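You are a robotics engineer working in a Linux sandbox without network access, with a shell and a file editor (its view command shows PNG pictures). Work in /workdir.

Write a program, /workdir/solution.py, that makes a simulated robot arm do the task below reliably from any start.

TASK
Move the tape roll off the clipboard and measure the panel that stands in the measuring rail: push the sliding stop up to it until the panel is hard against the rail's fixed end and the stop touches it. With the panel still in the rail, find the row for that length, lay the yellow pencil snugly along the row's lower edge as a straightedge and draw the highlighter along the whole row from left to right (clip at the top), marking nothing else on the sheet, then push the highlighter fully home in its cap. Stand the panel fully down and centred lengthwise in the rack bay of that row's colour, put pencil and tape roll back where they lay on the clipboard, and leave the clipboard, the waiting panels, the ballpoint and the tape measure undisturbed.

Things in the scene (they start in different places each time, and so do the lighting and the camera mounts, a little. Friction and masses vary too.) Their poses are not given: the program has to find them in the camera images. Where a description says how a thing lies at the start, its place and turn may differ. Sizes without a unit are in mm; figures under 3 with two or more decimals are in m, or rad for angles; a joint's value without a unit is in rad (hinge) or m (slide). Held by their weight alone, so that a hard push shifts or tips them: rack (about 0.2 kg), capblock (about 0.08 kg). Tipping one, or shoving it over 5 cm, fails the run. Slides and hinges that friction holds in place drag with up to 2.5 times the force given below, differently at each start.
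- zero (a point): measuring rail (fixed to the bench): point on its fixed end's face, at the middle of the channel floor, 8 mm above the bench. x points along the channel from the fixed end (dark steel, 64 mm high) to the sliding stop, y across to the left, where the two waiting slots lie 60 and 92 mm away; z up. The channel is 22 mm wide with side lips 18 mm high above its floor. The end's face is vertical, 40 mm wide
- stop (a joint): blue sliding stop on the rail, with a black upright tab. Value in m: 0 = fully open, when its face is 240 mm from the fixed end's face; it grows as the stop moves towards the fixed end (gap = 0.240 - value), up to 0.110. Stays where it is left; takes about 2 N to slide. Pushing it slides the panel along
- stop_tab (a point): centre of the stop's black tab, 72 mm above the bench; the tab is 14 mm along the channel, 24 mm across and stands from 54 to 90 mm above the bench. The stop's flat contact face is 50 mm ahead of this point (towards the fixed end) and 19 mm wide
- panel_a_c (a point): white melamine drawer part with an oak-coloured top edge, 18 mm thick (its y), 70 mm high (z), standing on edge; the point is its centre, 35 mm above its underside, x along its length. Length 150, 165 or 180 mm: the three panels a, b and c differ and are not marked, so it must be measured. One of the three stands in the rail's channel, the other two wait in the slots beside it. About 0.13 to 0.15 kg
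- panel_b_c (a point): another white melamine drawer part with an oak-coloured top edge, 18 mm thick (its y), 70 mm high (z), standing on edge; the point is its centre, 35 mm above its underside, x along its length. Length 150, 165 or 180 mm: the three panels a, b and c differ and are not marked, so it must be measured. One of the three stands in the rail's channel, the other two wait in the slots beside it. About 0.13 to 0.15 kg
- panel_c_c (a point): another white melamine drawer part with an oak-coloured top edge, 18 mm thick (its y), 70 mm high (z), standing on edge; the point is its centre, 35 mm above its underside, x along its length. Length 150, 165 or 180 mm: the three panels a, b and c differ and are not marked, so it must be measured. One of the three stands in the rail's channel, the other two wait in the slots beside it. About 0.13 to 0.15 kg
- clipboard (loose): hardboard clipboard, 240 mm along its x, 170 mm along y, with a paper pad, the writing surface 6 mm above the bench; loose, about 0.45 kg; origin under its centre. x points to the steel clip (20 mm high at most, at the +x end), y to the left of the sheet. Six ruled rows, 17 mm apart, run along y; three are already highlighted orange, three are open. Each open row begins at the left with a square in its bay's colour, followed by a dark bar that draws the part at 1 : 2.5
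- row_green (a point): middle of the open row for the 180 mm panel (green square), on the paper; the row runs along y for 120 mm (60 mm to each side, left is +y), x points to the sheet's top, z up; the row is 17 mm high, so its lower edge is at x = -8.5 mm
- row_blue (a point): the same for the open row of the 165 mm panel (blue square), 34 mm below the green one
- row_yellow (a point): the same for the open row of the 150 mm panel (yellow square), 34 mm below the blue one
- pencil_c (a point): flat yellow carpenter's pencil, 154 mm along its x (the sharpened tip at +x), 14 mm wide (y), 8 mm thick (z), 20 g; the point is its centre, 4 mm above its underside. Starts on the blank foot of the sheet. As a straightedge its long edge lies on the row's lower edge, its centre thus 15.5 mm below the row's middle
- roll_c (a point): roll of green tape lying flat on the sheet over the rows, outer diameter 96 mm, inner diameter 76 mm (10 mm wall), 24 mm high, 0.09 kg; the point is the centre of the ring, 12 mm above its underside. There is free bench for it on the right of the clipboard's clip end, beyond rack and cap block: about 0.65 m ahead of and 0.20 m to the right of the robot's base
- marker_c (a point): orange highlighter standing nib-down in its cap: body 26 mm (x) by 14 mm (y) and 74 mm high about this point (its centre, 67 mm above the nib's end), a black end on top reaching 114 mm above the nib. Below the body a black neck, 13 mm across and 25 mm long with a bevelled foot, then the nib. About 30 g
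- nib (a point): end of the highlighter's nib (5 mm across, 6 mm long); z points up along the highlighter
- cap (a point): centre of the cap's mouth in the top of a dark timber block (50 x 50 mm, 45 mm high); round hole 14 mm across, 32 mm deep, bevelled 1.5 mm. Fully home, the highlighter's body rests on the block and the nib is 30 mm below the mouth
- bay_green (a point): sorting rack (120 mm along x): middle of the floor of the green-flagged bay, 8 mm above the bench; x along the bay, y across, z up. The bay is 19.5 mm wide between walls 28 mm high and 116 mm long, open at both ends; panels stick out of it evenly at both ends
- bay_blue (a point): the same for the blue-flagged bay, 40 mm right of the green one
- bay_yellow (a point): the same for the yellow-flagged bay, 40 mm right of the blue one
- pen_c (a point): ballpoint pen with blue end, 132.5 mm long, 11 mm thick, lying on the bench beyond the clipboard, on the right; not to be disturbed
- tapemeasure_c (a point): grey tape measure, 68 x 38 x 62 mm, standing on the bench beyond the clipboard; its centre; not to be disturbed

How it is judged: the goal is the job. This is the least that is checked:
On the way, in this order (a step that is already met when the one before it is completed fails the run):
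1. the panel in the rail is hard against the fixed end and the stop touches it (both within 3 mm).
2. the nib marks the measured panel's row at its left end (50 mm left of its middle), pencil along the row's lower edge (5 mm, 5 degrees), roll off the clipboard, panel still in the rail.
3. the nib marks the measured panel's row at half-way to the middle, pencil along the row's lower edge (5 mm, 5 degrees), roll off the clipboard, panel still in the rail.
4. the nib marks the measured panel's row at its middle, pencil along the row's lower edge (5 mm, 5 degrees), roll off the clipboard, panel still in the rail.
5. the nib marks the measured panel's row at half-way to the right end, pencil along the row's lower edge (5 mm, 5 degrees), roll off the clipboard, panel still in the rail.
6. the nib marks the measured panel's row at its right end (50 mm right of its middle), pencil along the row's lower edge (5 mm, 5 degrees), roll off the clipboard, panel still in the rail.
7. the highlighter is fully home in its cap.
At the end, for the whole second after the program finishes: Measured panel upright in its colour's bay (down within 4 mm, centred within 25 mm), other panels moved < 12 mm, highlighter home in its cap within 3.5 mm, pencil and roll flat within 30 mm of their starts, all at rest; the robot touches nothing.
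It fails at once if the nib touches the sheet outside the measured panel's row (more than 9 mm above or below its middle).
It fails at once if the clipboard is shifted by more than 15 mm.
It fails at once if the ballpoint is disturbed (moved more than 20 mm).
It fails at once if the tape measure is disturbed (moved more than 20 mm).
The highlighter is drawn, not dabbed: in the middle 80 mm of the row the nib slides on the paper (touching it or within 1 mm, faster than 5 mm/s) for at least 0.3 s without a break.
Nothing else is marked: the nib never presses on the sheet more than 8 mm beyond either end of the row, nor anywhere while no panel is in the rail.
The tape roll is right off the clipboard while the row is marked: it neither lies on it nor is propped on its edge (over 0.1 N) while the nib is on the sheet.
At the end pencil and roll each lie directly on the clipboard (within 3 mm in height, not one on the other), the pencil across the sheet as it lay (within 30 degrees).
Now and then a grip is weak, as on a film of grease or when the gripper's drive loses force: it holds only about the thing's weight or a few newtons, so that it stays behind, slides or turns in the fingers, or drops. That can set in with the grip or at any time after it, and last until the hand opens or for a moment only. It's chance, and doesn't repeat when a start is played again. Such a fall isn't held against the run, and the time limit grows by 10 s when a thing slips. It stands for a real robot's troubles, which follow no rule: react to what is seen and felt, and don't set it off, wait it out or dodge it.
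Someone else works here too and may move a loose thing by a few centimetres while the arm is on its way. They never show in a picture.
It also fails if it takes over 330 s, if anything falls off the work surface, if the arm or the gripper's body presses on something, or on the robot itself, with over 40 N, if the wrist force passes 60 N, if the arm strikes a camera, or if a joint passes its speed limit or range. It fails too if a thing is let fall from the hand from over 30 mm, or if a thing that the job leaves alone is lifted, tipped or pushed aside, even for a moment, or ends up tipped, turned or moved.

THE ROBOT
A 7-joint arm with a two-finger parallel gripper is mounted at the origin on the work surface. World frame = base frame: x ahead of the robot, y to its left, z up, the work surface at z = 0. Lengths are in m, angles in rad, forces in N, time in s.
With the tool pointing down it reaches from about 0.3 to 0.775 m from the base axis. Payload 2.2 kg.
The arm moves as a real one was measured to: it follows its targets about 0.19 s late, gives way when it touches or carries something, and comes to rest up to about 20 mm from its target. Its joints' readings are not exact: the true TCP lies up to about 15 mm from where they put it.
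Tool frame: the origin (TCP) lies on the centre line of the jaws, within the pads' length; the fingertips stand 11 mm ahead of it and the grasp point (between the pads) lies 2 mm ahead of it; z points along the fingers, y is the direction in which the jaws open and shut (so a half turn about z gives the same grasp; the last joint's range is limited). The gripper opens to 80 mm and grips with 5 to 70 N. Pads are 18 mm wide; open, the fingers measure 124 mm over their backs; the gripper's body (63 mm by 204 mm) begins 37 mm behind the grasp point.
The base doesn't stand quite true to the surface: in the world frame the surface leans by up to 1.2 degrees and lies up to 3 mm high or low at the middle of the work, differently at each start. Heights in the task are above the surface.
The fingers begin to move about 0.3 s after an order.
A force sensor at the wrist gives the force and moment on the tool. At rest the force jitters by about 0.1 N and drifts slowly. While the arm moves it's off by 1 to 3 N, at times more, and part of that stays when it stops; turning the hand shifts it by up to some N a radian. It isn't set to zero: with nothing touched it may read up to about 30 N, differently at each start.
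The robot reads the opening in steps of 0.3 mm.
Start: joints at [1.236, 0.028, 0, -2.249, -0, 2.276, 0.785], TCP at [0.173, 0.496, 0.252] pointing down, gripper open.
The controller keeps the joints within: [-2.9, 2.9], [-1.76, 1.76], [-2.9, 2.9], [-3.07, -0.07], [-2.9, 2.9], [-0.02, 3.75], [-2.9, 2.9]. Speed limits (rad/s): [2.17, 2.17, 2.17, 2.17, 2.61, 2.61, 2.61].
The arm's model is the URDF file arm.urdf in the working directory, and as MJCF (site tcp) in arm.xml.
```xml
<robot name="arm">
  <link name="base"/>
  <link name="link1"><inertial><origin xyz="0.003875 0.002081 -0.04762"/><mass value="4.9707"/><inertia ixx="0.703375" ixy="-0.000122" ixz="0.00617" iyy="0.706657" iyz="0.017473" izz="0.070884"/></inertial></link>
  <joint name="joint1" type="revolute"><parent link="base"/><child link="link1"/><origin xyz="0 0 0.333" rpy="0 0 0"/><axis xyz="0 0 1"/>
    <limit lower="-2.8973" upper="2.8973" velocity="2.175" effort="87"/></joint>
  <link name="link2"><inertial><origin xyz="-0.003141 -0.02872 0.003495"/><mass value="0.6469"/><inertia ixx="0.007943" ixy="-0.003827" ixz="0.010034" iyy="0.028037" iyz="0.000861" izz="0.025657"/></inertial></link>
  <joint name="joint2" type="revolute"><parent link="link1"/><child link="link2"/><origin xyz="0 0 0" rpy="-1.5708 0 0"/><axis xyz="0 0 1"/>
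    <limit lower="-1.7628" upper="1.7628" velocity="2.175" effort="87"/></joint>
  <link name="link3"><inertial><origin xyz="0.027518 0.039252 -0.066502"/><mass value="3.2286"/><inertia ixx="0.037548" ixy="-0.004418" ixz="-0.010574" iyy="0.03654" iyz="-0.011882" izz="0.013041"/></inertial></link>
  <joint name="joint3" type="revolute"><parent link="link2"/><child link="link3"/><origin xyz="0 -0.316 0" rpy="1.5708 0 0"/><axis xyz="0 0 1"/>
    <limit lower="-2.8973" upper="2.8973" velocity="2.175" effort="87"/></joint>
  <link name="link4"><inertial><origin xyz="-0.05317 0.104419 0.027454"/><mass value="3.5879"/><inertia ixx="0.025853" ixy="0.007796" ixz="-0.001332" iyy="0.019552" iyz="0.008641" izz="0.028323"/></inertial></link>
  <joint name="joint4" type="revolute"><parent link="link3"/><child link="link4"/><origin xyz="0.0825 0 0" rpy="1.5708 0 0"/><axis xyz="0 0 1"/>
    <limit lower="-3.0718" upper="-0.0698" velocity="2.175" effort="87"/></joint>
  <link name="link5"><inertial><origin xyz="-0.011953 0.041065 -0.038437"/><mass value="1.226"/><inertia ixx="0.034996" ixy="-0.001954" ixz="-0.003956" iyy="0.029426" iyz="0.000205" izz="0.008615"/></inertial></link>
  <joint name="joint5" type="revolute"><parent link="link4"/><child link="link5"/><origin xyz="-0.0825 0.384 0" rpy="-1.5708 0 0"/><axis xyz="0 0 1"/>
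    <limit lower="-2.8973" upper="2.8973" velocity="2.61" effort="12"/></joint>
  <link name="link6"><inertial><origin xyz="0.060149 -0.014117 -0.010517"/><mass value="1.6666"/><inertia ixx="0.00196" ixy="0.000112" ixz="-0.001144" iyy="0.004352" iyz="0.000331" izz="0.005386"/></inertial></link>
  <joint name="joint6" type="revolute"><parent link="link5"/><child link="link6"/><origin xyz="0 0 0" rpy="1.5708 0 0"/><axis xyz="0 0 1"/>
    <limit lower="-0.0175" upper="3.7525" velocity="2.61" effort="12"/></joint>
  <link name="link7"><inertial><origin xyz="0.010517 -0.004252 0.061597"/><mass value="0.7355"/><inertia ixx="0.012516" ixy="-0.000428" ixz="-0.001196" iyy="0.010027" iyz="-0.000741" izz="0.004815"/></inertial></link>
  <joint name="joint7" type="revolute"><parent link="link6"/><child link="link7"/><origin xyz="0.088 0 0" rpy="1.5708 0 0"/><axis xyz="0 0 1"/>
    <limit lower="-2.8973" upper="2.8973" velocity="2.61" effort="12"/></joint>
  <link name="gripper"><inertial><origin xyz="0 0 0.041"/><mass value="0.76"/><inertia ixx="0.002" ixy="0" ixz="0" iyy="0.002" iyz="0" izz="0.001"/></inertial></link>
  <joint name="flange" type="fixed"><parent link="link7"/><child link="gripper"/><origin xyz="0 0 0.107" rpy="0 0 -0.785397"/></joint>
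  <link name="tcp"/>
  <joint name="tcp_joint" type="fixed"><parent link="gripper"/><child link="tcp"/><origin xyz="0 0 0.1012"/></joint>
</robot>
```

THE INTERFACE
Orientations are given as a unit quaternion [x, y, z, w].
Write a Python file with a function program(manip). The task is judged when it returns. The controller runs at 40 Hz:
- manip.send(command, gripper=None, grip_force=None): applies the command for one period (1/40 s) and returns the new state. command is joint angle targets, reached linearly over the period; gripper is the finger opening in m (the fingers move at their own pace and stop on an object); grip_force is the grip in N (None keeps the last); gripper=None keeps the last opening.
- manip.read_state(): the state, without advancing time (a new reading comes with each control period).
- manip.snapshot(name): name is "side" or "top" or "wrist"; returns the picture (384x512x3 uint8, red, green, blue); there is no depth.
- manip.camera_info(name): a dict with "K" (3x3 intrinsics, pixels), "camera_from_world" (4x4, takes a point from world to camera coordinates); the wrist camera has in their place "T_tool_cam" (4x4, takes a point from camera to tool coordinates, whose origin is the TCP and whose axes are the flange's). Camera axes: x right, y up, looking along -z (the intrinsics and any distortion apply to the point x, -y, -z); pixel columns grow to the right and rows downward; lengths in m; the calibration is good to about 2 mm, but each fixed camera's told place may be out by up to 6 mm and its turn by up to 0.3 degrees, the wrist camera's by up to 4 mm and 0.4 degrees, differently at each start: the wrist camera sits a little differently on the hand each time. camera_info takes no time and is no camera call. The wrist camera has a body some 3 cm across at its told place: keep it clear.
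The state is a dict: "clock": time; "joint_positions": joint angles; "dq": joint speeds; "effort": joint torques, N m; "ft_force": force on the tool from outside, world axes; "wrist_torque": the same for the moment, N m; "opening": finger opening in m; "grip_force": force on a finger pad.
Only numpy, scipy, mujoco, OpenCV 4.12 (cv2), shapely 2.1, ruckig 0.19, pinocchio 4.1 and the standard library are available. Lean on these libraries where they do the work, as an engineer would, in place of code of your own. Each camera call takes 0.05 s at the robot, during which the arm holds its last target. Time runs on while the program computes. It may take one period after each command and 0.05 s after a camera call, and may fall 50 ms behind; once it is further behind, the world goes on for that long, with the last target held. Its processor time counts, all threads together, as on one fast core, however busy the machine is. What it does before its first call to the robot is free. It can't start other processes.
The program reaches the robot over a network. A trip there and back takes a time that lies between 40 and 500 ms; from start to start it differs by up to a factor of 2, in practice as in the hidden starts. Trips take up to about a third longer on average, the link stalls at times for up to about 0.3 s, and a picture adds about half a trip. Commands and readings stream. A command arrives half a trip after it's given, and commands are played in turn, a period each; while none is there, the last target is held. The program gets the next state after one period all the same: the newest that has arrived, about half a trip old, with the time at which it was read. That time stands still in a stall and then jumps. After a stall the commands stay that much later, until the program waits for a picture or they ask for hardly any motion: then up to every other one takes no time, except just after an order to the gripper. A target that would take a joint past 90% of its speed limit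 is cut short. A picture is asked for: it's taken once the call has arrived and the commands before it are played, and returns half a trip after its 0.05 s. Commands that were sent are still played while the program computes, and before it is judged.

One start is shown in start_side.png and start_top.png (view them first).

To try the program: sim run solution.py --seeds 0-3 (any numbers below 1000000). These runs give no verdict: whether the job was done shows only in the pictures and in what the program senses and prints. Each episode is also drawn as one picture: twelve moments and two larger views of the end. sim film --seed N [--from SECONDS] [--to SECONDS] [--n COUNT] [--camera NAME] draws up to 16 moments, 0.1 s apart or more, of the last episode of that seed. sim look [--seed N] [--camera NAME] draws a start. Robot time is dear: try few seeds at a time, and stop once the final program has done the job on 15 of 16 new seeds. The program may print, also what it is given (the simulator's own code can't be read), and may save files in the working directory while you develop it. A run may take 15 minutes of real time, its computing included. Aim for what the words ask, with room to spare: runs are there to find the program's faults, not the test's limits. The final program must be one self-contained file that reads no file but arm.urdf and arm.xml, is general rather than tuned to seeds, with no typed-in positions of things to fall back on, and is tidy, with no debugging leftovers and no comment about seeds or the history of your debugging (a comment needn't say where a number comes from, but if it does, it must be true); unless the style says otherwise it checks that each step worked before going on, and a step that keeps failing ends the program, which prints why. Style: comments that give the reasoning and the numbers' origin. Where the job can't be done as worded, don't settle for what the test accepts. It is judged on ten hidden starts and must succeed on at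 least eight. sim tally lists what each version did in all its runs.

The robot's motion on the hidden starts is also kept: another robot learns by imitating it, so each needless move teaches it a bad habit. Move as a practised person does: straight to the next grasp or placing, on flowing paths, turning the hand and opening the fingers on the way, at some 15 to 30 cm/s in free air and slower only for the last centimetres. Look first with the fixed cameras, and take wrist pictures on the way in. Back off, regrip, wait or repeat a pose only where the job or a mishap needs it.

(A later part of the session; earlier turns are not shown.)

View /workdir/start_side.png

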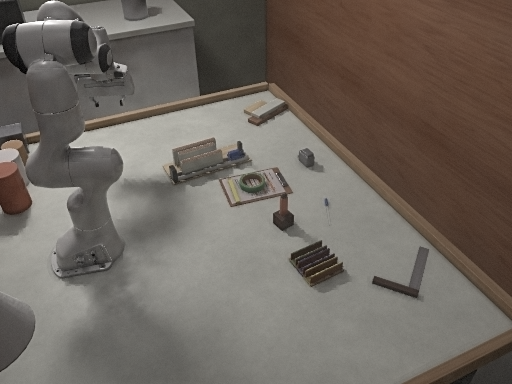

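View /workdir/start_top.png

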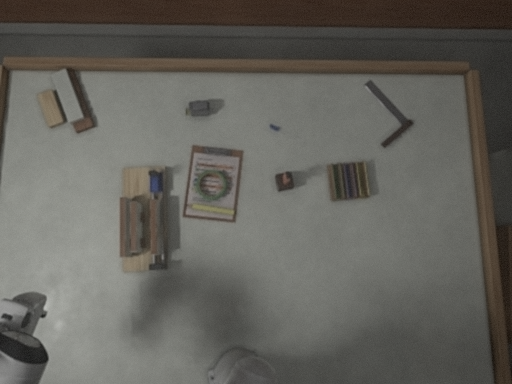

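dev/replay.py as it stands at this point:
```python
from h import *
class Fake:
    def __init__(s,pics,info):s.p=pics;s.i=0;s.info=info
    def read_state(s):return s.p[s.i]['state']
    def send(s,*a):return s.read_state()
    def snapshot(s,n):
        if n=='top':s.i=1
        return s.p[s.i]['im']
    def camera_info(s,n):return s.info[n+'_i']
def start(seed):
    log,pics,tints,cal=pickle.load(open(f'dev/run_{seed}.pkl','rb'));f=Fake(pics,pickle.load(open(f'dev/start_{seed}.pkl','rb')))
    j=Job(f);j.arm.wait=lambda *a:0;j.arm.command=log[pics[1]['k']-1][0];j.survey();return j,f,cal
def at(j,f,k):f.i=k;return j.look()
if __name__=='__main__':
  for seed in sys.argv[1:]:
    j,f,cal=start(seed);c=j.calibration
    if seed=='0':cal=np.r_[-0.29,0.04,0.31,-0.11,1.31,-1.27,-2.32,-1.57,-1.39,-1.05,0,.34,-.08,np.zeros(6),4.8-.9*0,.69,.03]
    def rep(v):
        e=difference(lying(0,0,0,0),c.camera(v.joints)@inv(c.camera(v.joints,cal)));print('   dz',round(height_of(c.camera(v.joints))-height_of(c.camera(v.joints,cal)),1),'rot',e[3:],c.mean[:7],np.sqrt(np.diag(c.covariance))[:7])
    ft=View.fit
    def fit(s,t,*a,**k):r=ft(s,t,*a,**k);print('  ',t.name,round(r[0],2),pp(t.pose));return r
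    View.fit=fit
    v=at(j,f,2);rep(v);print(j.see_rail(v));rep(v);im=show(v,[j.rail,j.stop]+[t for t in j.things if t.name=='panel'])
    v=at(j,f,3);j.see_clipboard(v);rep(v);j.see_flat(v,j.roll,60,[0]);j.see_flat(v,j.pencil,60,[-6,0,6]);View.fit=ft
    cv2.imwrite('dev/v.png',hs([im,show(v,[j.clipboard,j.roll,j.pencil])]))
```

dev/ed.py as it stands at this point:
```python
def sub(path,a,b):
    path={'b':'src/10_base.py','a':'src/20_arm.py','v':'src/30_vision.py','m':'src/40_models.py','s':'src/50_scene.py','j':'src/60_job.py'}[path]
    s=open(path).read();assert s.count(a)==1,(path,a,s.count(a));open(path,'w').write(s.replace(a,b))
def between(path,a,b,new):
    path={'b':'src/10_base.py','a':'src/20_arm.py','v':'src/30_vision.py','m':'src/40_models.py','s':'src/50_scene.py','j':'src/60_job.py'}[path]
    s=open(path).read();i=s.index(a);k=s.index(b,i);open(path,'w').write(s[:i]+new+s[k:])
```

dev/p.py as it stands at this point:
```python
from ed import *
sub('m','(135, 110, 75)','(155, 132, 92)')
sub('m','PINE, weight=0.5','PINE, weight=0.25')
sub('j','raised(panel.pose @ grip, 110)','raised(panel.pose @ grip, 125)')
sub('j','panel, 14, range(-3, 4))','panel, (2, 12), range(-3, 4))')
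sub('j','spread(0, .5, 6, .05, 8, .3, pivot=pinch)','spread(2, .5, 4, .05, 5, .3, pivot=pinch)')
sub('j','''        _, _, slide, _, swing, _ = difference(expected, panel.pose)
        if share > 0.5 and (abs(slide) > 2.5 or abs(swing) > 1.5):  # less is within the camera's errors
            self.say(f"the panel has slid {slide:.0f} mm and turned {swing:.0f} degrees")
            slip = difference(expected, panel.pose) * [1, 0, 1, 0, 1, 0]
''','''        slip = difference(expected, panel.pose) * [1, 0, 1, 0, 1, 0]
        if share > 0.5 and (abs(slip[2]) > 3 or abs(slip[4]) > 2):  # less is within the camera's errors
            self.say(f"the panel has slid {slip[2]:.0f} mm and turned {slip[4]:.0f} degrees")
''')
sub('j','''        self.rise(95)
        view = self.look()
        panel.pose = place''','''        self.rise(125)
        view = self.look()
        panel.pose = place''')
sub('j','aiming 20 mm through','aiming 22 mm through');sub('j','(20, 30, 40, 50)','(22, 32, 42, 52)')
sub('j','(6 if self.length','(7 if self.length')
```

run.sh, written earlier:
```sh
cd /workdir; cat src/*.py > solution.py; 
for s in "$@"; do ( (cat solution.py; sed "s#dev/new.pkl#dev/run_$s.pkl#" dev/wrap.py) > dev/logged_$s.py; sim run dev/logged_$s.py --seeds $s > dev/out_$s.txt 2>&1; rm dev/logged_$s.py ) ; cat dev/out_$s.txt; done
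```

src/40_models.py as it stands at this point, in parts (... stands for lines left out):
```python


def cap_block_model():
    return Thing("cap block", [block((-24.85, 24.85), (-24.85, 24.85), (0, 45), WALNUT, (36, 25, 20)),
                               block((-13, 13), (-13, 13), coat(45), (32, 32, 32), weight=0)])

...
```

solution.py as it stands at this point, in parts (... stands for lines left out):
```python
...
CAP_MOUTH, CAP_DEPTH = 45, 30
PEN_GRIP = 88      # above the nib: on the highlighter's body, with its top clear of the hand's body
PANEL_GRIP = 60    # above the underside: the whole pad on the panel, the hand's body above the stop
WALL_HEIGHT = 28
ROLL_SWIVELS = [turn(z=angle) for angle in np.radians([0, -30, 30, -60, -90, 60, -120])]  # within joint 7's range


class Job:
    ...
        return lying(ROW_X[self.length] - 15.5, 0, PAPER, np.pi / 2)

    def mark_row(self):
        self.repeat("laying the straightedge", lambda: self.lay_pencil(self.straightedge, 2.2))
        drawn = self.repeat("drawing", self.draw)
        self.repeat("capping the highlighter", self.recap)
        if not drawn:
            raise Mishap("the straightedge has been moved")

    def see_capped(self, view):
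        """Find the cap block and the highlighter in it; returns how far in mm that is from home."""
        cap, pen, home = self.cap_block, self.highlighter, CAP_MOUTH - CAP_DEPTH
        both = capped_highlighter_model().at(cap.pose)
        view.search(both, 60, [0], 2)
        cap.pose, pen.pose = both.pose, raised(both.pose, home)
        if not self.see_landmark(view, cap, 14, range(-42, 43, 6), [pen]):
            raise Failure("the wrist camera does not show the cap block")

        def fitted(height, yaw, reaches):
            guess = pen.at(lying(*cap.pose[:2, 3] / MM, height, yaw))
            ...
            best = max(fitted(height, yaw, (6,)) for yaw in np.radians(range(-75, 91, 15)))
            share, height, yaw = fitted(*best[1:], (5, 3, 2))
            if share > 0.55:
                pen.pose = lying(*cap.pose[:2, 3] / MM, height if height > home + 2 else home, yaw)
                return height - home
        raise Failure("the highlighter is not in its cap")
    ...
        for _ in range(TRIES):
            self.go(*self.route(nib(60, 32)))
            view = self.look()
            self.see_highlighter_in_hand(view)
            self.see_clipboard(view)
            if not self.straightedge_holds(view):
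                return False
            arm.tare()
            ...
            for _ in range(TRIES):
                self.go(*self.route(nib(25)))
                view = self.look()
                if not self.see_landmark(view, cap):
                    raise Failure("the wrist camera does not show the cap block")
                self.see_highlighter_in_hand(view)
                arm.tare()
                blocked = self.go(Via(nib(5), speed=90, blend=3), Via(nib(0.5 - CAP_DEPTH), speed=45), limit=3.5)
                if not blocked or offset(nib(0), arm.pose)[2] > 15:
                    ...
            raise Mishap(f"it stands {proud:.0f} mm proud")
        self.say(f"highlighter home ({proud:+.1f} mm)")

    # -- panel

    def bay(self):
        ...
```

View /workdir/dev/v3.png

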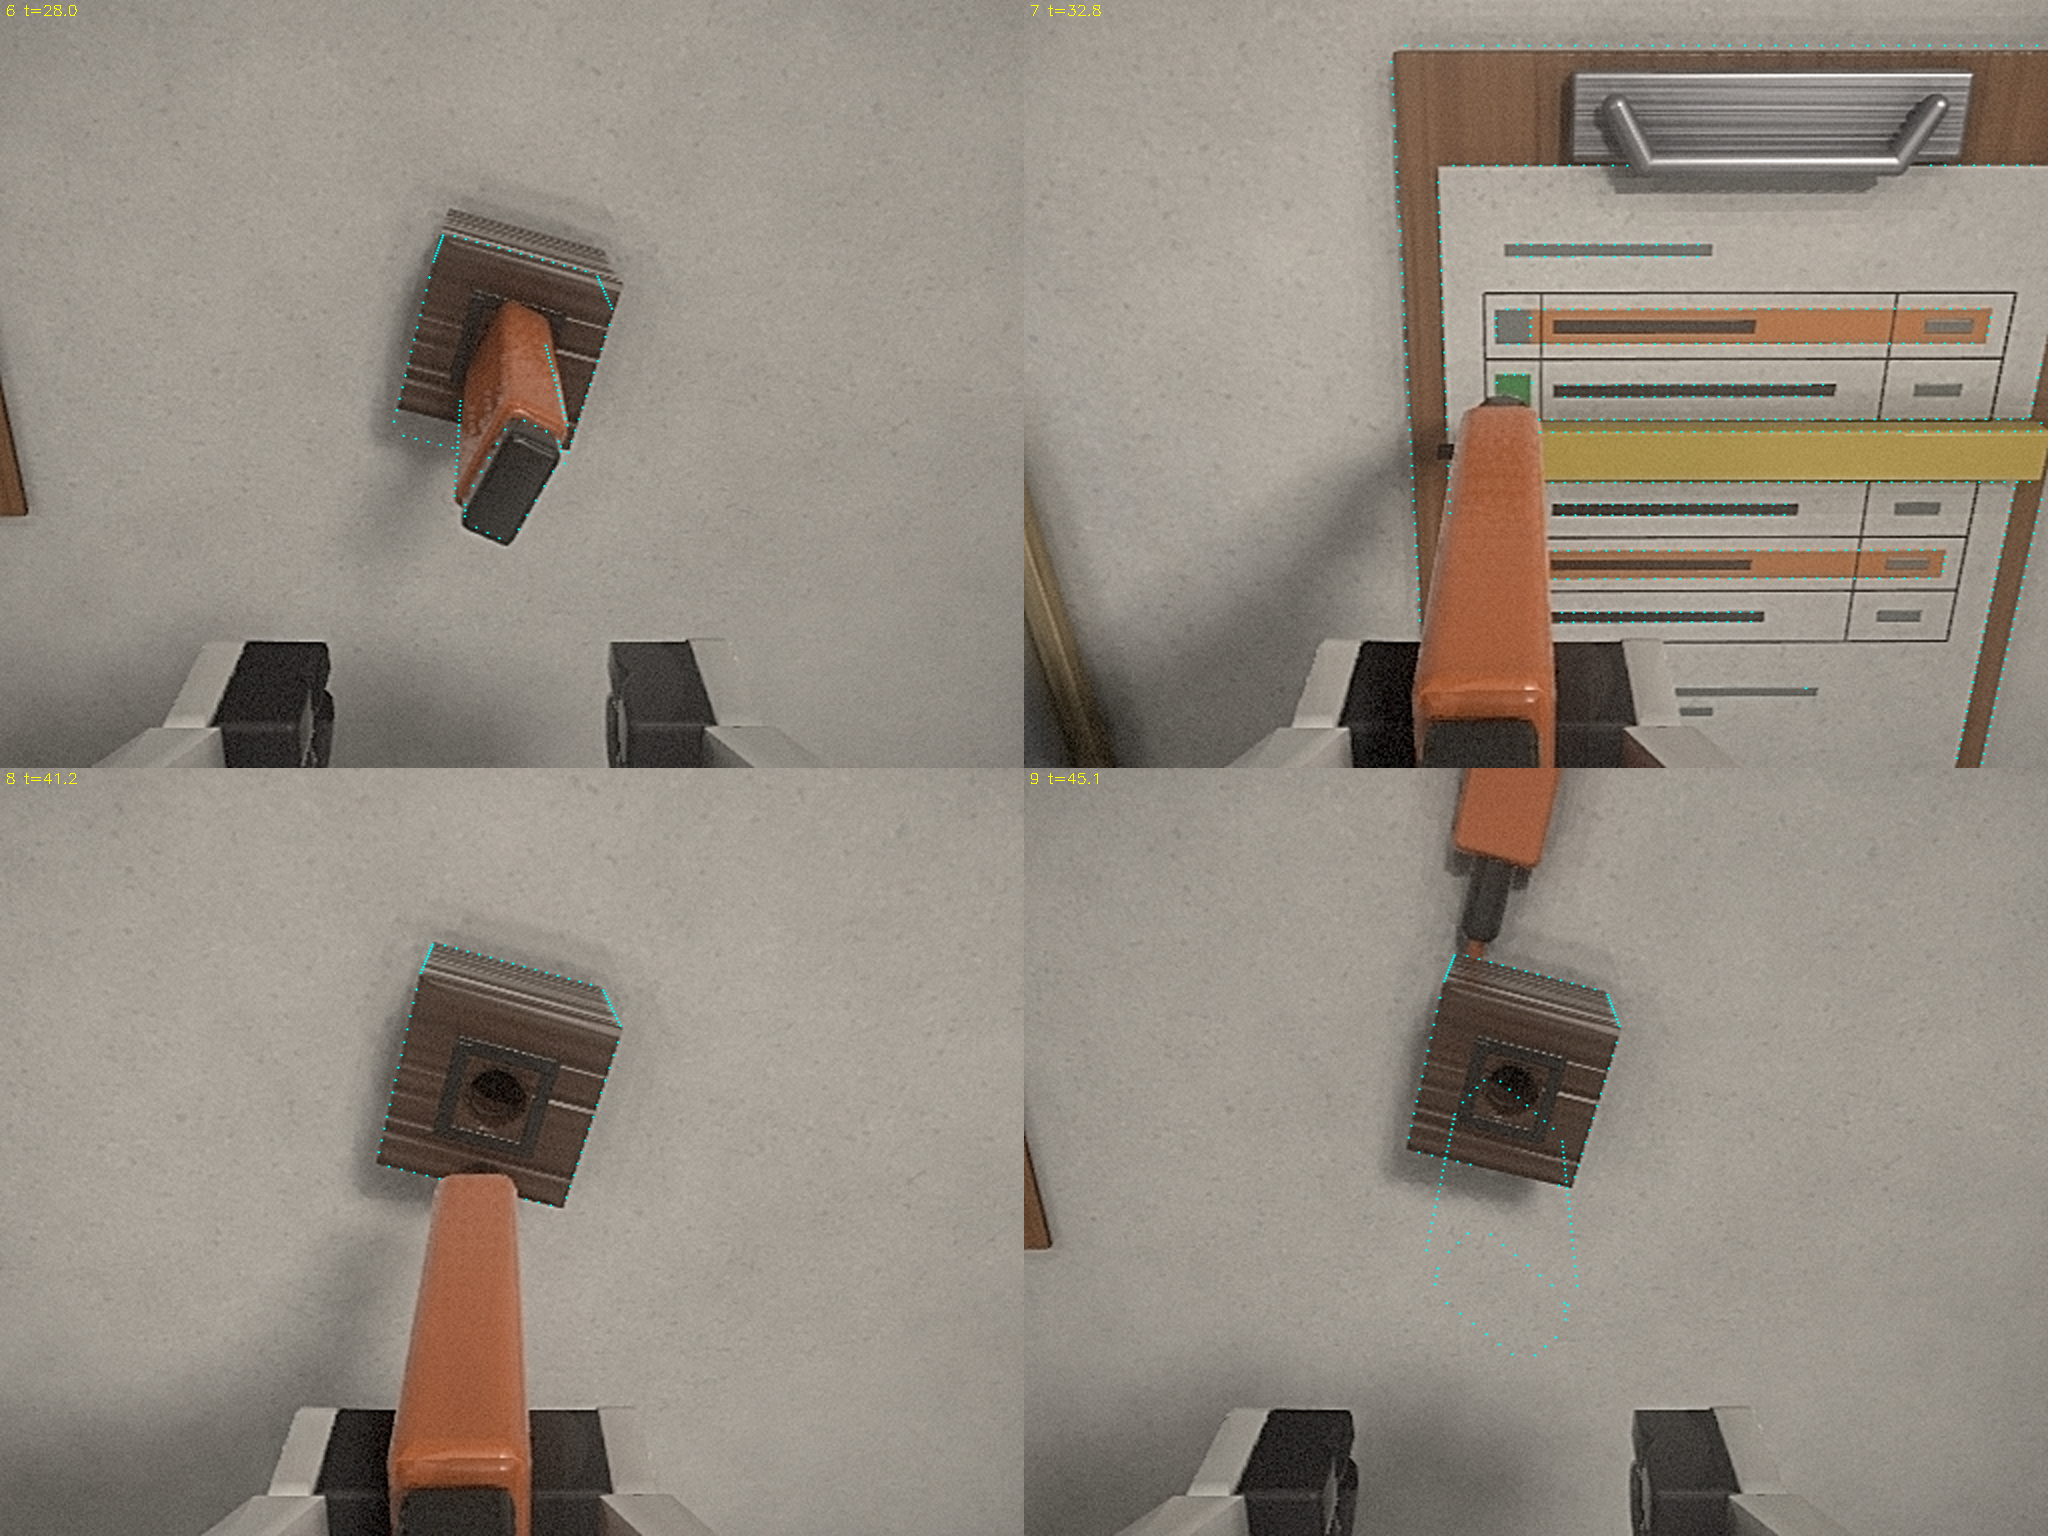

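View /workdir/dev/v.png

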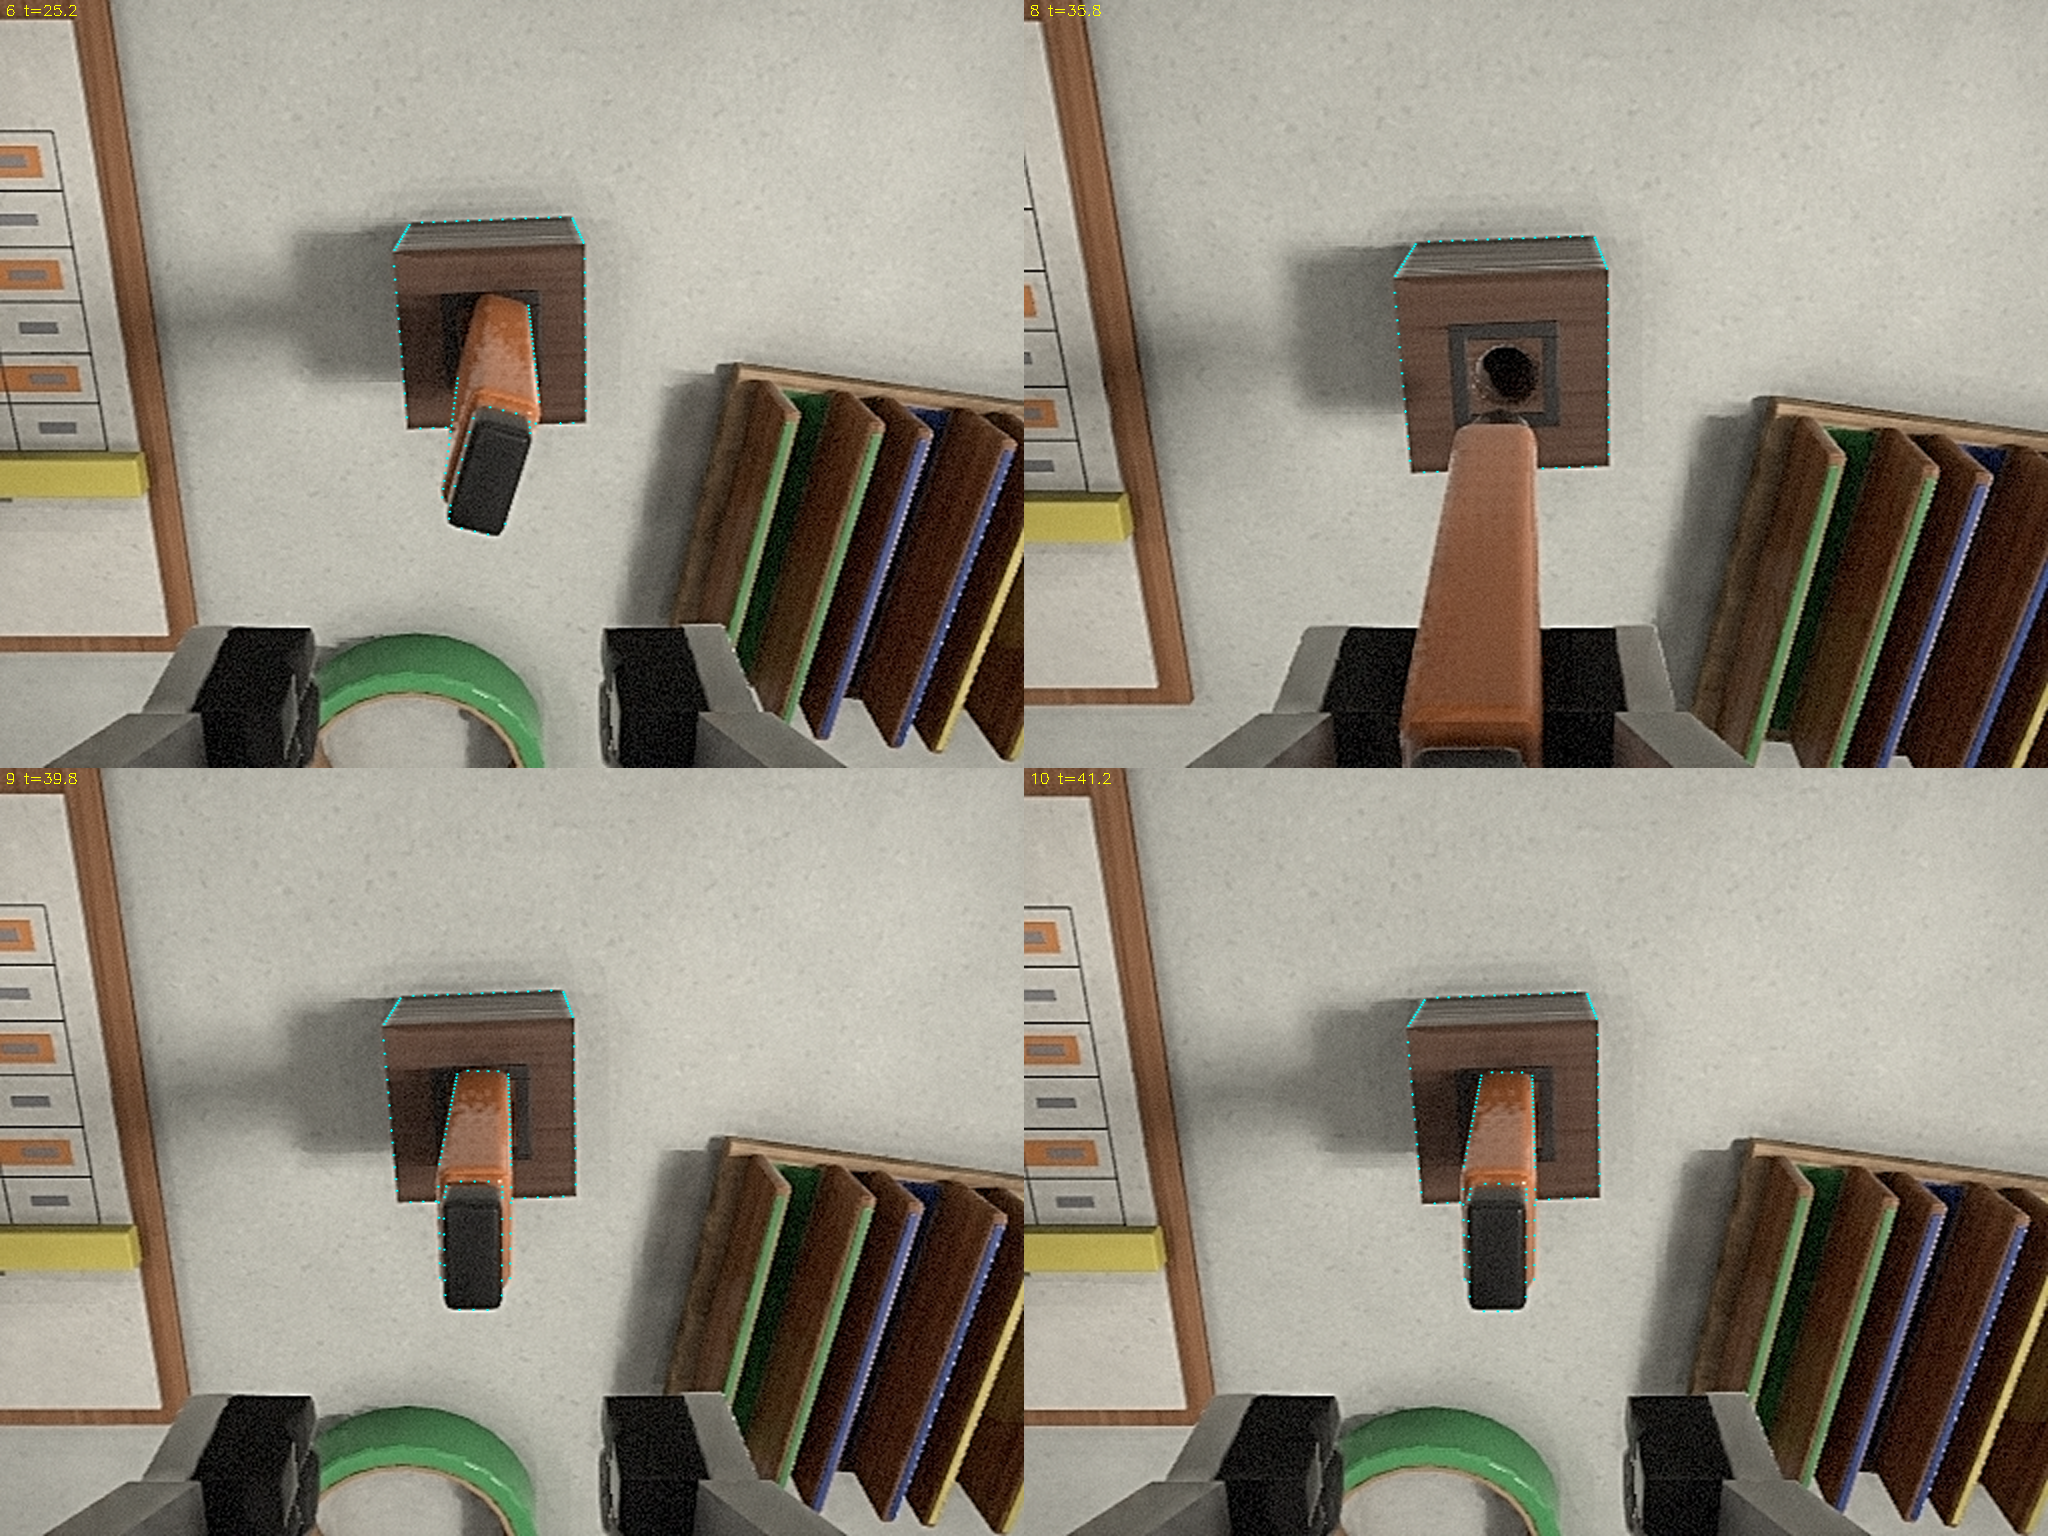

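```bash
cd /workdir && cat > dev/cap.py <<'E'
from replay import *
ims=[]
for seed in [int(a) for a in sys.argv[1:]] or (0,2,3,1,4,5,6,7,8,9,10,11,12,13,14,17):
    j,f,cal=start(seed);c=j.calibration;c.mean[:22]=cal[:22];c.covariance[:22,:]*=.25;c.covariance[:,:22]*=.25;c.publish();out=[];P=[]
    ft=View.fit;sh={}
    def fit(s,t,*a,**k):r=ft(s,t,*a,**k);sh[t.name]=r[0];return r
    View.fit=fit
    for k in (6,8,9):
        if (seed,k)==(14,9):continue
        v=at(j,f,k);t0=time.process_time()
        if k==8:
            j.held=j.highlighter;j.in_hand=inv(shift(z=88)@DOWN);j.grip_width=14;j.see_cap(v) if hasattr(j,'see_cap') else j.see_landmark(v,j.cap_block);j.held=None;out.append('%.2f |'%sh['cap block'])
        else:
            try:h=j.see_capped(v)
            except Failure as e:h=99
            out.append('%.2f %.2f h%+.1f yaw%+.0f t%.2f|'%(sh['cap block'],sh['highlighter'],h,pp(j.highlighter.pose)[5],time.process_time()-t0))
            if k==6:ims.append(show(v,[j.cap_block,j.highlighter],1.5)[100:450,230:530])
        P.append(pp(j.cap_block.pose)[:2])
    View.fit=ft
    print(seed,*out,(np.array(P)-P[1]).round(1).ravel())
cv2.imwrite('dev/v.png',vs([hs(ims[i:i+6]) for i in range(0,len(ims),6)]))
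E
python3 dev/cap.py
```

View /workdir/dev/v.png

```text
0 1.00 0.93 h-2.8 yaw-21 t0.11| 0.98 | 1.00 0.85 h+0.5 yaw-5 t0.11| [-2.8  0.4  0.   0.   0.3  0.1]
2 0.94 0.94 h-2.4 yaw-28 t0.12| 0.93 | 0.94 0.95 h-0.6 yaw+2 t0.10| [-0.4  0.1  0.   0.   0.1 -0. ]
3 0.83 0.89 h-2.9 yaw-10 t0.09| 0.80 | 0.83 0.92 h-0.2 yaw+8 t0.10| [-0.3  0.1  0.   0.   0.1  0. ]
1 0.87 0.87 h-1.8 yaw-12 t0.10| 0.64 | 0.84 0.79 h-1.5 yaw+0 t0.10| [-0.  0.  0.  0. -0. -0.]
4 1.00 0.80 h-1.9 yaw+5 t0.10| 1.00 | 1.00 0.80 h+0.2 yaw-2 t0.10| [-0.4 -0.   0.   0.  -0.2  0. ]
5 0.96 0.98 h-2.5 yaw-32 t0.11| 0.96 | 0.98 0.88 h-0.0 yaw+5 t0.09| [-0.3 -0.1  0.   0.   0.1  0. ]
6 0.66 0.75 h-2.3 yaw+8 t0.12| 0.81 | 0.75 0.90 h-0.0 yaw+4 t0.12| [-0.1  0.1  0.   0.   0.2 -0. ]
7 0.87 0.88 h-2.4 yaw+19 t0.11| 0.91 | 1.00 0.86 h-1.5 yaw+2 t0.11| [-0.4 -0.1  0.   0.  -0.1  0. ]
8 1.00 0.84 h-1.6 yaw+1 t0.12| 0.95 | 0.96 0.83 h-0.7 yaw-0 t0.11| [-0.2  0.2  0.   0.   0.  -0. ]
9 0.97 0.83 h+1.4 yaw-0 t0.10| 1.00 | 0.98 0.82 h+1.1 yaw+5 t0.09| [-0.1  0.2  0.   0.  -0.1 -0. ]
10 0.69 0.85 h-2.3 yaw+16 t0.10| 0.67 | 0.71 0.84 h-1.5 yaw+7 t0.10| [-0.3  0.3  0.   0.   0.1 -0. ]
11 0.81 0.87 h+1.4 yaw+3 t0.11| 0.75 | 0.84 0.91 h+0.9 yaw+5 t0.10| [-0.3  0.1  0.   0.   0.  -0. ]
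12 0.89 0.89 h-2.6 yaw-15 t0.10| 0.82 | 0.91 0.85 h+2.0 yaw-1 t0.09| [-0.2  0.   0.   0.  -0.1  0. ]
13 0.90 0.91 h-2.4 yaw+11 t0.08| 0.87 | 0.91 0.85 h+0.7 yaw-1 t0.09| [-0.6 -0.   0.   0.   0.1  0.1]
14 0.63 0.56 h-9.4 yaw-28 t0.11| 0.81 | [-7.8  2.6  0.   0. ]
17 0.74 0.84 h+1.3 yaw-14 t0.10| 0.70 | 0.71 0.86 h+0.0 yaw-7 t0.09| [-0.4  0.2  0.   0.   0.1 -0. ]
```

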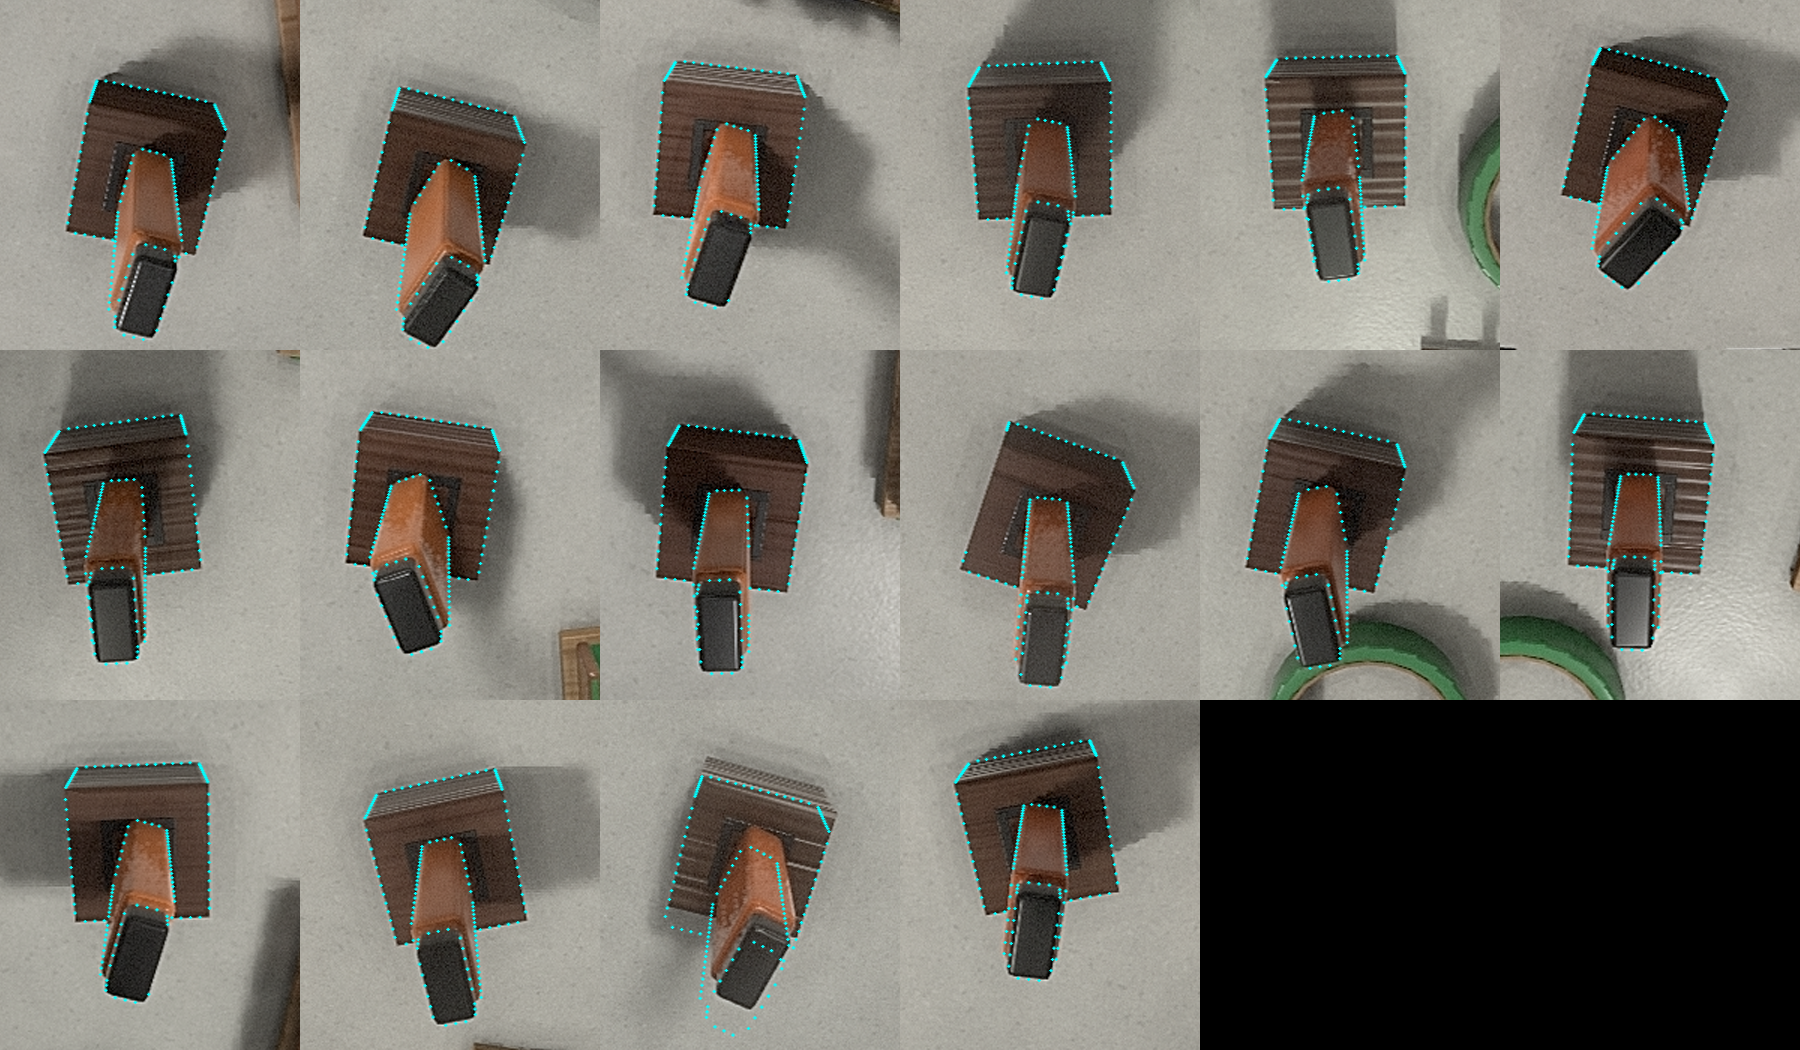

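```bash
cd /workdir && cat > dev/p.py <<'E'
from ed import *
sub('j','''    def see_capped(self, view):''','''    def see_cap(self, view, span=60, hidden_by=()):
        """Find the cap block. Lighting can move its far outline by a side's height, so fit from several starts."""
        cap, others = self.cap_block, self.around(view, self.cap_block)
        guess = cap.at(cap.pose)
        view.search(guess, span, range(-42, 43, 6), 2, hidden_by)
        starts = [cap.at(shift(*self.arm.pose[:2, 0] * ahead) @ guess.pose) for ahead in (0, 4, -4, 8, -8, 12)]
        best = max(starts, key=lambda start: view.fit(start, spread(3, 3, 1, 0, 0, 4), others, (6, 3, 2))[0])
        if not self.calibration.see(view, cap, best.pose, others, (3, 2), enough=0.45):
            raise Failure("the wrist camera does not show the cap block")

    def see_capped(self, view):''')
sub('j','''        if not self.see_landmark(view, cap, 14, range(-42, 43, 6), [pen]):
            raise Failure("the wrist camera does not show the cap block")
''','''        self.see_cap(view, 14, [pen])
''')
sub('j','''                if not self.see_landmark(view, cap):
                    raise Failure("the wrist camera does not show the cap block")
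                self.see_highlighter_in_hand(view)
''','''                self.see_highlighter_in_hand(view)
                self.see_cap(view, hidden_by=[self.held])
''')
E
python3 dev/p.py; sed -i 's/j.see_cap(v) if/j.see_cap(v,hidden_by=[j.held]) if/' dev/cap.py; python3 dev/cap.py; sed -i 's/WALNUT, (36, 25, 20))/WALNUT, (75, 68, 64))/' src/40_models.py; python3 dev/cap.py
```

```text
0 1.00 0.93 h-2.8 yaw-21 t0.14| 0.98 | 1.00 0.86 h+0.5 yaw-5 t0.13| [-2.8  0.4  0.   0.   0.3  0.1]
2 0.94 0.94 h-2.4 yaw-28 t0.12| 0.93 | 0.94 0.95 h-0.6 yaw+2 t0.12| [-0.4  0.1  0.   0.   0.1 -0. ]
3 0.83 0.89 h-2.9 yaw-10 t0.13| 0.80 | 0.83 0.91 h-0.1 yaw+8 t0.15| [-0.3  0.1  0.   0.   0.1  0. ]
1 0.87 0.87 h-1.7 yaw-12 t0.14| 0.64 | 0.84 0.79 h-1.3 yaw+0 t0.15| [-0.1  0.   0.   0.   0.  -0. ]
4 1.00 0.80 h-2.0 yaw+5 t0.13| 1.00 | 1.00 0.80 h+0.1 yaw-2 t0.14| [-0.4 -0.   0.   0.  -0.2  0. ]
5 0.96 0.98 h-2.5 yaw-32 t0.13| 0.96 | 1.00 0.88 h+0.0 yaw+5 t0.14| [-0.3 -0.1  0.   0.   0.1  0. ]
6 0.66 0.75 h-2.3 yaw+8 t0.13| 0.81 | 0.75 0.90 h-0.1 yaw+4 t0.14| [-0.1  0.1  0.   0.   0.2 -0. ]
7 0.87 0.88 h-2.4 yaw+19 t0.16| 0.93 | 1.00 0.85 h-1.5 yaw+2 t0.16| [-0.4 -0.1  0.   0.  -0.1  0. ]
8 1.00 0.84 h-1.2 yaw+1 t0.15| 0.95 | 0.96 0.83 h-0.5 yaw-0 t0.15| [-0.2  0.2  0.   0.   0.  -0. ]
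9 0.97 0.80 h+1.7 yaw-0 t0.13| 1.00 | 0.98 0.81 h+1.5 yaw+5 t0.14| [-0.1  0.2  0.   0.  -0.  -0. ]
10 0.69 0.85 h-2.5 yaw+17 t0.15| 0.67 | 0.71 0.84 h-1.6 yaw+7 t0.15| [-0.3  0.3  0.   0.   0.  -0. ]
11 0.81 0.87 h+1.5 yaw+3 t0.13| 0.75 | 0.84 0.91 h+0.8 yaw+5 t0.12| [-0.4  0.2  0.   0.   0.  -0. ]
12 0.89 0.89 h-2.6 yaw-15 t0.13| 0.82 | 0.91 0.85 h+2.1 yaw-1 t0.13| [-0.2  0.   0.   0.  -0.1  0. ]
13 0.90 0.91 h-2.4 yaw+11 t0.13| 0.87 | 0.91 0.87 h+0.8 yaw-1 t0.12| [-0.6 -0.   0.   0.   0.1  0.1]
14 0.84 0.92 h-2.0 yaw-24 t0.13| 0.79 | [-0.2  0.4  0.   0. ]
17 0.74 0.84 h+1.4 yaw-14 t0.17| 0.70 | 0.75 0.12 h+99.0 yaw+4 t0.25| [-0.4  0.2  0.   0.  -6.8 -0.6]
0 0.81 0.92 h-2.7 yaw-21 t0.16| 0.80 | 0.83 0.83 h+0.9 yaw-5 t0.15| [-2.9  0.5  0.   0.   0.4  0. ]
2 0.96 0.93 h-1.5 yaw-27 t0.15| 0.95 | 0.96 0.94 h+1.3 yaw+2 t0.14| [-0.7  0.2  0.   0.   0.2 -0.1]
3 0.84 0.88 h-2.6 yaw-10 t0.14| 0.86 | 0.85 0.91 h+1.0 yaw+8 t0.14| [-0.8  0.3  0.   0.   0.3 -0.1]
1 0.95 0.84 h-1.6 yaw-12 t0.17| 0.85 | 0.94 0.80 h-0.7 yaw+0 t0.14| [-0.3  0.   0.   0.   0.1 -0. ]
4 0.97 0.80 h-1.6 yaw+5 t0.13| 0.93 | 0.97 0.77 h+0.8 yaw-2 t0.13| [-0.5 -0.   0.   0.  -0.1  0. ]
5 0.82 1.00 h-2.5 yaw-32 t0.13| 0.81 | 0.80 0.86 h+0.5 yaw+5 t0.13| [-0.6  0.   0.   0.   0.   0. ]
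6 0.87 0.75 h-2.2 yaw+8 t0.12| 0.88 | 0.88 0.84 h-0.1 yaw+4 t0.12| [-0.2  0.1  0.   0.   0.2 -0. ]
7 0.87 0.87 h-1.4 yaw+18 t0.14| 0.91 | 0.95 0.82 h+3.3 yaw+1 t0.14| [-0.9  0.   0.   0.   0.2 -0. ]
8 0.84 0.84 h-1.2 yaw+1 t0.14| 0.79 | 0.85 0.78 h-0.5 yaw-0 t0.15| [-0.1  0.2  0.   0.  -0.  -0. ]
9 0.76 0.73 h+0.9 yaw-2 t0.14| 0.80 | 0.83 0.81 h+1.3 yaw+5 t0.18| [-0.1  0.2  0.   0.  -0.  -0. ]
10 0.96 0.81 h-2.0 yaw+16 t0.13| 0.88 | 0.96 0.84 h-1.0 yaw+8 t0.15| [-0.6  0.3  0.   0.   0.1 -0. ]
11 0.90 0.89 h+2.5 yaw+3 t0.14| 0.87 | 0.92 0.87 h+1.9 yaw+5 t0.15| [-0.8  0.2  0.   0.   0.1 -0. ]
12 0.91 0.88 h-2.4 yaw-15 t0.15| 0.86 | 0.93 0.85 h+2.6 yaw-1 t0.17| [-0.5  0.   0.   0.   0.1  0. ]
13 0.94 0.89 h-2.2 yaw+10 t0.13| 0.92 | 0.94 0.86 h+1.2 yaw-1 t0.16| [-0.8 -0.   0.   0.   0.2  0.1]
14 0.91 0.92 h-1.5 yaw-24 t0.13| 0.87 | [-0.7  0.5  0.   0. ]
17 0.86 0.79 h+2.6 yaw-14 t0.13| 0.87 | 0.92 0.83 h+1.5 yaw-7 t0.13| [-1.   0.2  0.   0.   0.3 -0. ]
```

```bash
cd /workdir && cat > dev/p.py <<'E'
from ed import *
between('j','    def recap','    # -- panel','''    def push_home(self):
        """Lower the held highlighter into its cap and press it down on the block."""
        arm, aim = self.arm, np.zeros(2)

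        def nib(height):
            mouth = self.cap_block.pose[:2, 3] / MM + aim
            return self.tool_for(lying(*mouth, CAP_MOUTH + height, yaw_of(self.clipboard.pose)))

        for _ in range(TRIES):
            self.go(*self.route(nib(25)))
            view = self.look()
            self.see_highlighter_in_hand(view)
            self.see_cap(view, hidden_by=[self.held])
            arm.tare()
            self.go(Via(nib(5), speed=90, blend=3), Via(nib(0.5 - CAP_DEPTH), speed=45), limit=3.5)
            arm.press = 5
            arm.rest()
            arm.press = 0
            if offset(nib(0), arm.pose)[2] > CAP_DEPTH - 5:
                return
            self.say("the highlighter caught on the cap's rim")
            sideways = arm.force()[:2]  # the bevel pushes it towards the hole
            aim += 1.5 * sideways / np.linalg.norm(sideways)
        raise Failure("the highlighter does not go into its cap")

    def recap(self):
        if not self.held:
            self.take_highlighter()
        self.push_home()
        self.release()
        self.rise(80)
        proud = self.see_capped(self.look())
        if proud > SEATED:
            raise Mishap(f"it stands {proud:.0f} mm proud")
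        self.say(f"highlighter home, seen {proud:+.1f} mm up")

''')
sub('j','height if height > home + 2 else home','height if height > home + SEATED else home')
sub('j','WALL_HEIGHT = 28\n','WALL_HEIGHT = 28\nSEATED = 5         # heights judged from above are good to about 3 mm; a thing that looks lower than this is down\n')
sub('j','up > 3.5','up > SEATED')
sub('j','self.lay_pencil(self.straightedge, 2.2)','self.lay_pencil(self.straightedge, 2.6)')
E
python3 dev/p.py;  bash dev/run.sh 12 14 15 16 | grep -v "drawn\|^1 run"
```

```text
seed 12: ran (70.58 s, 2.08 s of it while the program computed)
  peaks (forces smoothed over 0.04 s; joint_speed as a share of its limit): {'wrist_N': 13.7, 'joint_speed': 0.63}
  printed:
      9.3 s  stop home with 13 N at 150.4 mm: the 150 mm panel, yellow
     23.2 s  pencil lies -0.5 mm across, +0.1 mm along, -0.1 degrees from its place
     35.2 s  stroke pressed with 2.7 to 0.3 N, ending -0.1 mm short, -3.6 mm up
     41.1 s  highlighter home, seen +2.0 mm up
     54.2 s  panel in the yellow bay, -1.8 mm from its middle, -2.3 mm up
     61.6 s  pencil lies -1.6 mm across, +0.2 mm along, -0.0 degrees from its place
     69.0 s  tape roll back, 2.5 mm from its place
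     69.0 s  done
    cal [0.04, 0.35, 0.26, 0.05, 1.06, -1.1, -2.59, 0.79, 2.1, 1.21, 0.27, 0.03, -0.03, 1.84, -0.63, -0.81]
seed 14: ran (74.31 s, 2.03 s of it while the program computed)
  peaks (forces smoothed over 0.04 s; joint_speed as a share of its limit): {'wrist_N': 13.66, 'joint_speed': 0.65}
  printed:
      7.4 s  stop home with 12 N at 180.1 mm: the 180 mm panel, green
     23.6 s  pencil lies -0.8 mm across, +0.8 mm along, -0.2 degrees from its place
     35.5 s  stroke pressed with 1.6 to 1.9 N, ending +0.6 mm short, -0.2 mm up
     41.3 s  highlighter home, seen +2.4 mm up
     55.5 s  panel in the green bay, +3.0 mm from its middle, -4.4 mm up
     63.7 s  pencil lies -2.1 mm across, +0.7 mm along, -0.1 degrees from its place
     72.7 s  tape roll back, 1.5 mm from its place
     72.7 s  done
    cal [0.14, 0.29, 0.32, 0.15, 1.11, -1.3, -2.5, -0.6, -0.91, -1.36, 0.01, 0.06, 0.0, 1.66, -0.52, -0.5]
seed 15: ran (74.24 s, 2.08 s of it while the program computed)
  peaks (forces smoothed over 0.04 s; joint_speed as a share of its limit): {'wrist_N': 14.01, 'joint_speed': 0.62}
  printed:
      9.9 s  stop home with 13 N at 151.9 mm: the 150 mm panel, yellow
     24.9 s  pencil lies -0.5 mm across, +0.1 mm along, -0.1 degrees from its place
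     37.4 s  stroke pressed with 3.1 to 2.1 N, ending +1.2 mm short, -0.2 mm up
     43.4 s  highlighter home, seen -1.0 mm up
     57.3 s  panel in the yellow bay, -1.7 mm from its middle, -2.1 mm up
     64.9 s  pencil lies -0.3 mm across, +0.0 mm along, -0.1 degrees from its place
     72.6 s  tape roll back, 0.6 mm from its place
     72.6 s  done
    cal [0.09, 0.28, 0.22, 0.06, 1.37, -1.09, -2.9, 4.09, 1.71, 0.44, 0.4, 0.07, 0.05, 0.17, 0.8, -0.31]
seed 16: ran (79.23 s, 1.98 s of it while the program computed)
  peaks (forces smoothed over 0.04 s; joint_speed as a share of its limit): {'wrist_N': 13.05, 'joint_speed': 0.65}; upsets: ['rack was moved 20 mm at 26.7 s']
  printed:
      9.2 s  stop home with 13 N at 179.5 mm: the 180 mm panel, green
     23.9 s  pencil lies -0.4 mm across, -0.4 mm along, -0.2 degrees from its place
     36.4 s  stroke pressed with 3.4 to 2.5 N, ending +1.5 mm short, -0.2 mm up
     42.8 s  highlighter home, seen -0.7 mm up
     49.0 s  racking the panel: the panel slipped out of the fingers
     62.0 s  panel in the green bay, -2.5 mm from its middle, -3.8 mm up
     70.2 s  pencil lies -2.1 mm across, -0.1 mm along, -0.1 degrees from its place
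     77.6 s  tape roll back, 1.2 mm from its place
     77.6 s  done
    cal [-0.01, 0.37, 0.27, 0.05, 1.09, -1.08, -2.39, 1.48, -1.29, -0.29, 0.2, -0.15, -0.13, 3.36, -0.6, 0.11]
```

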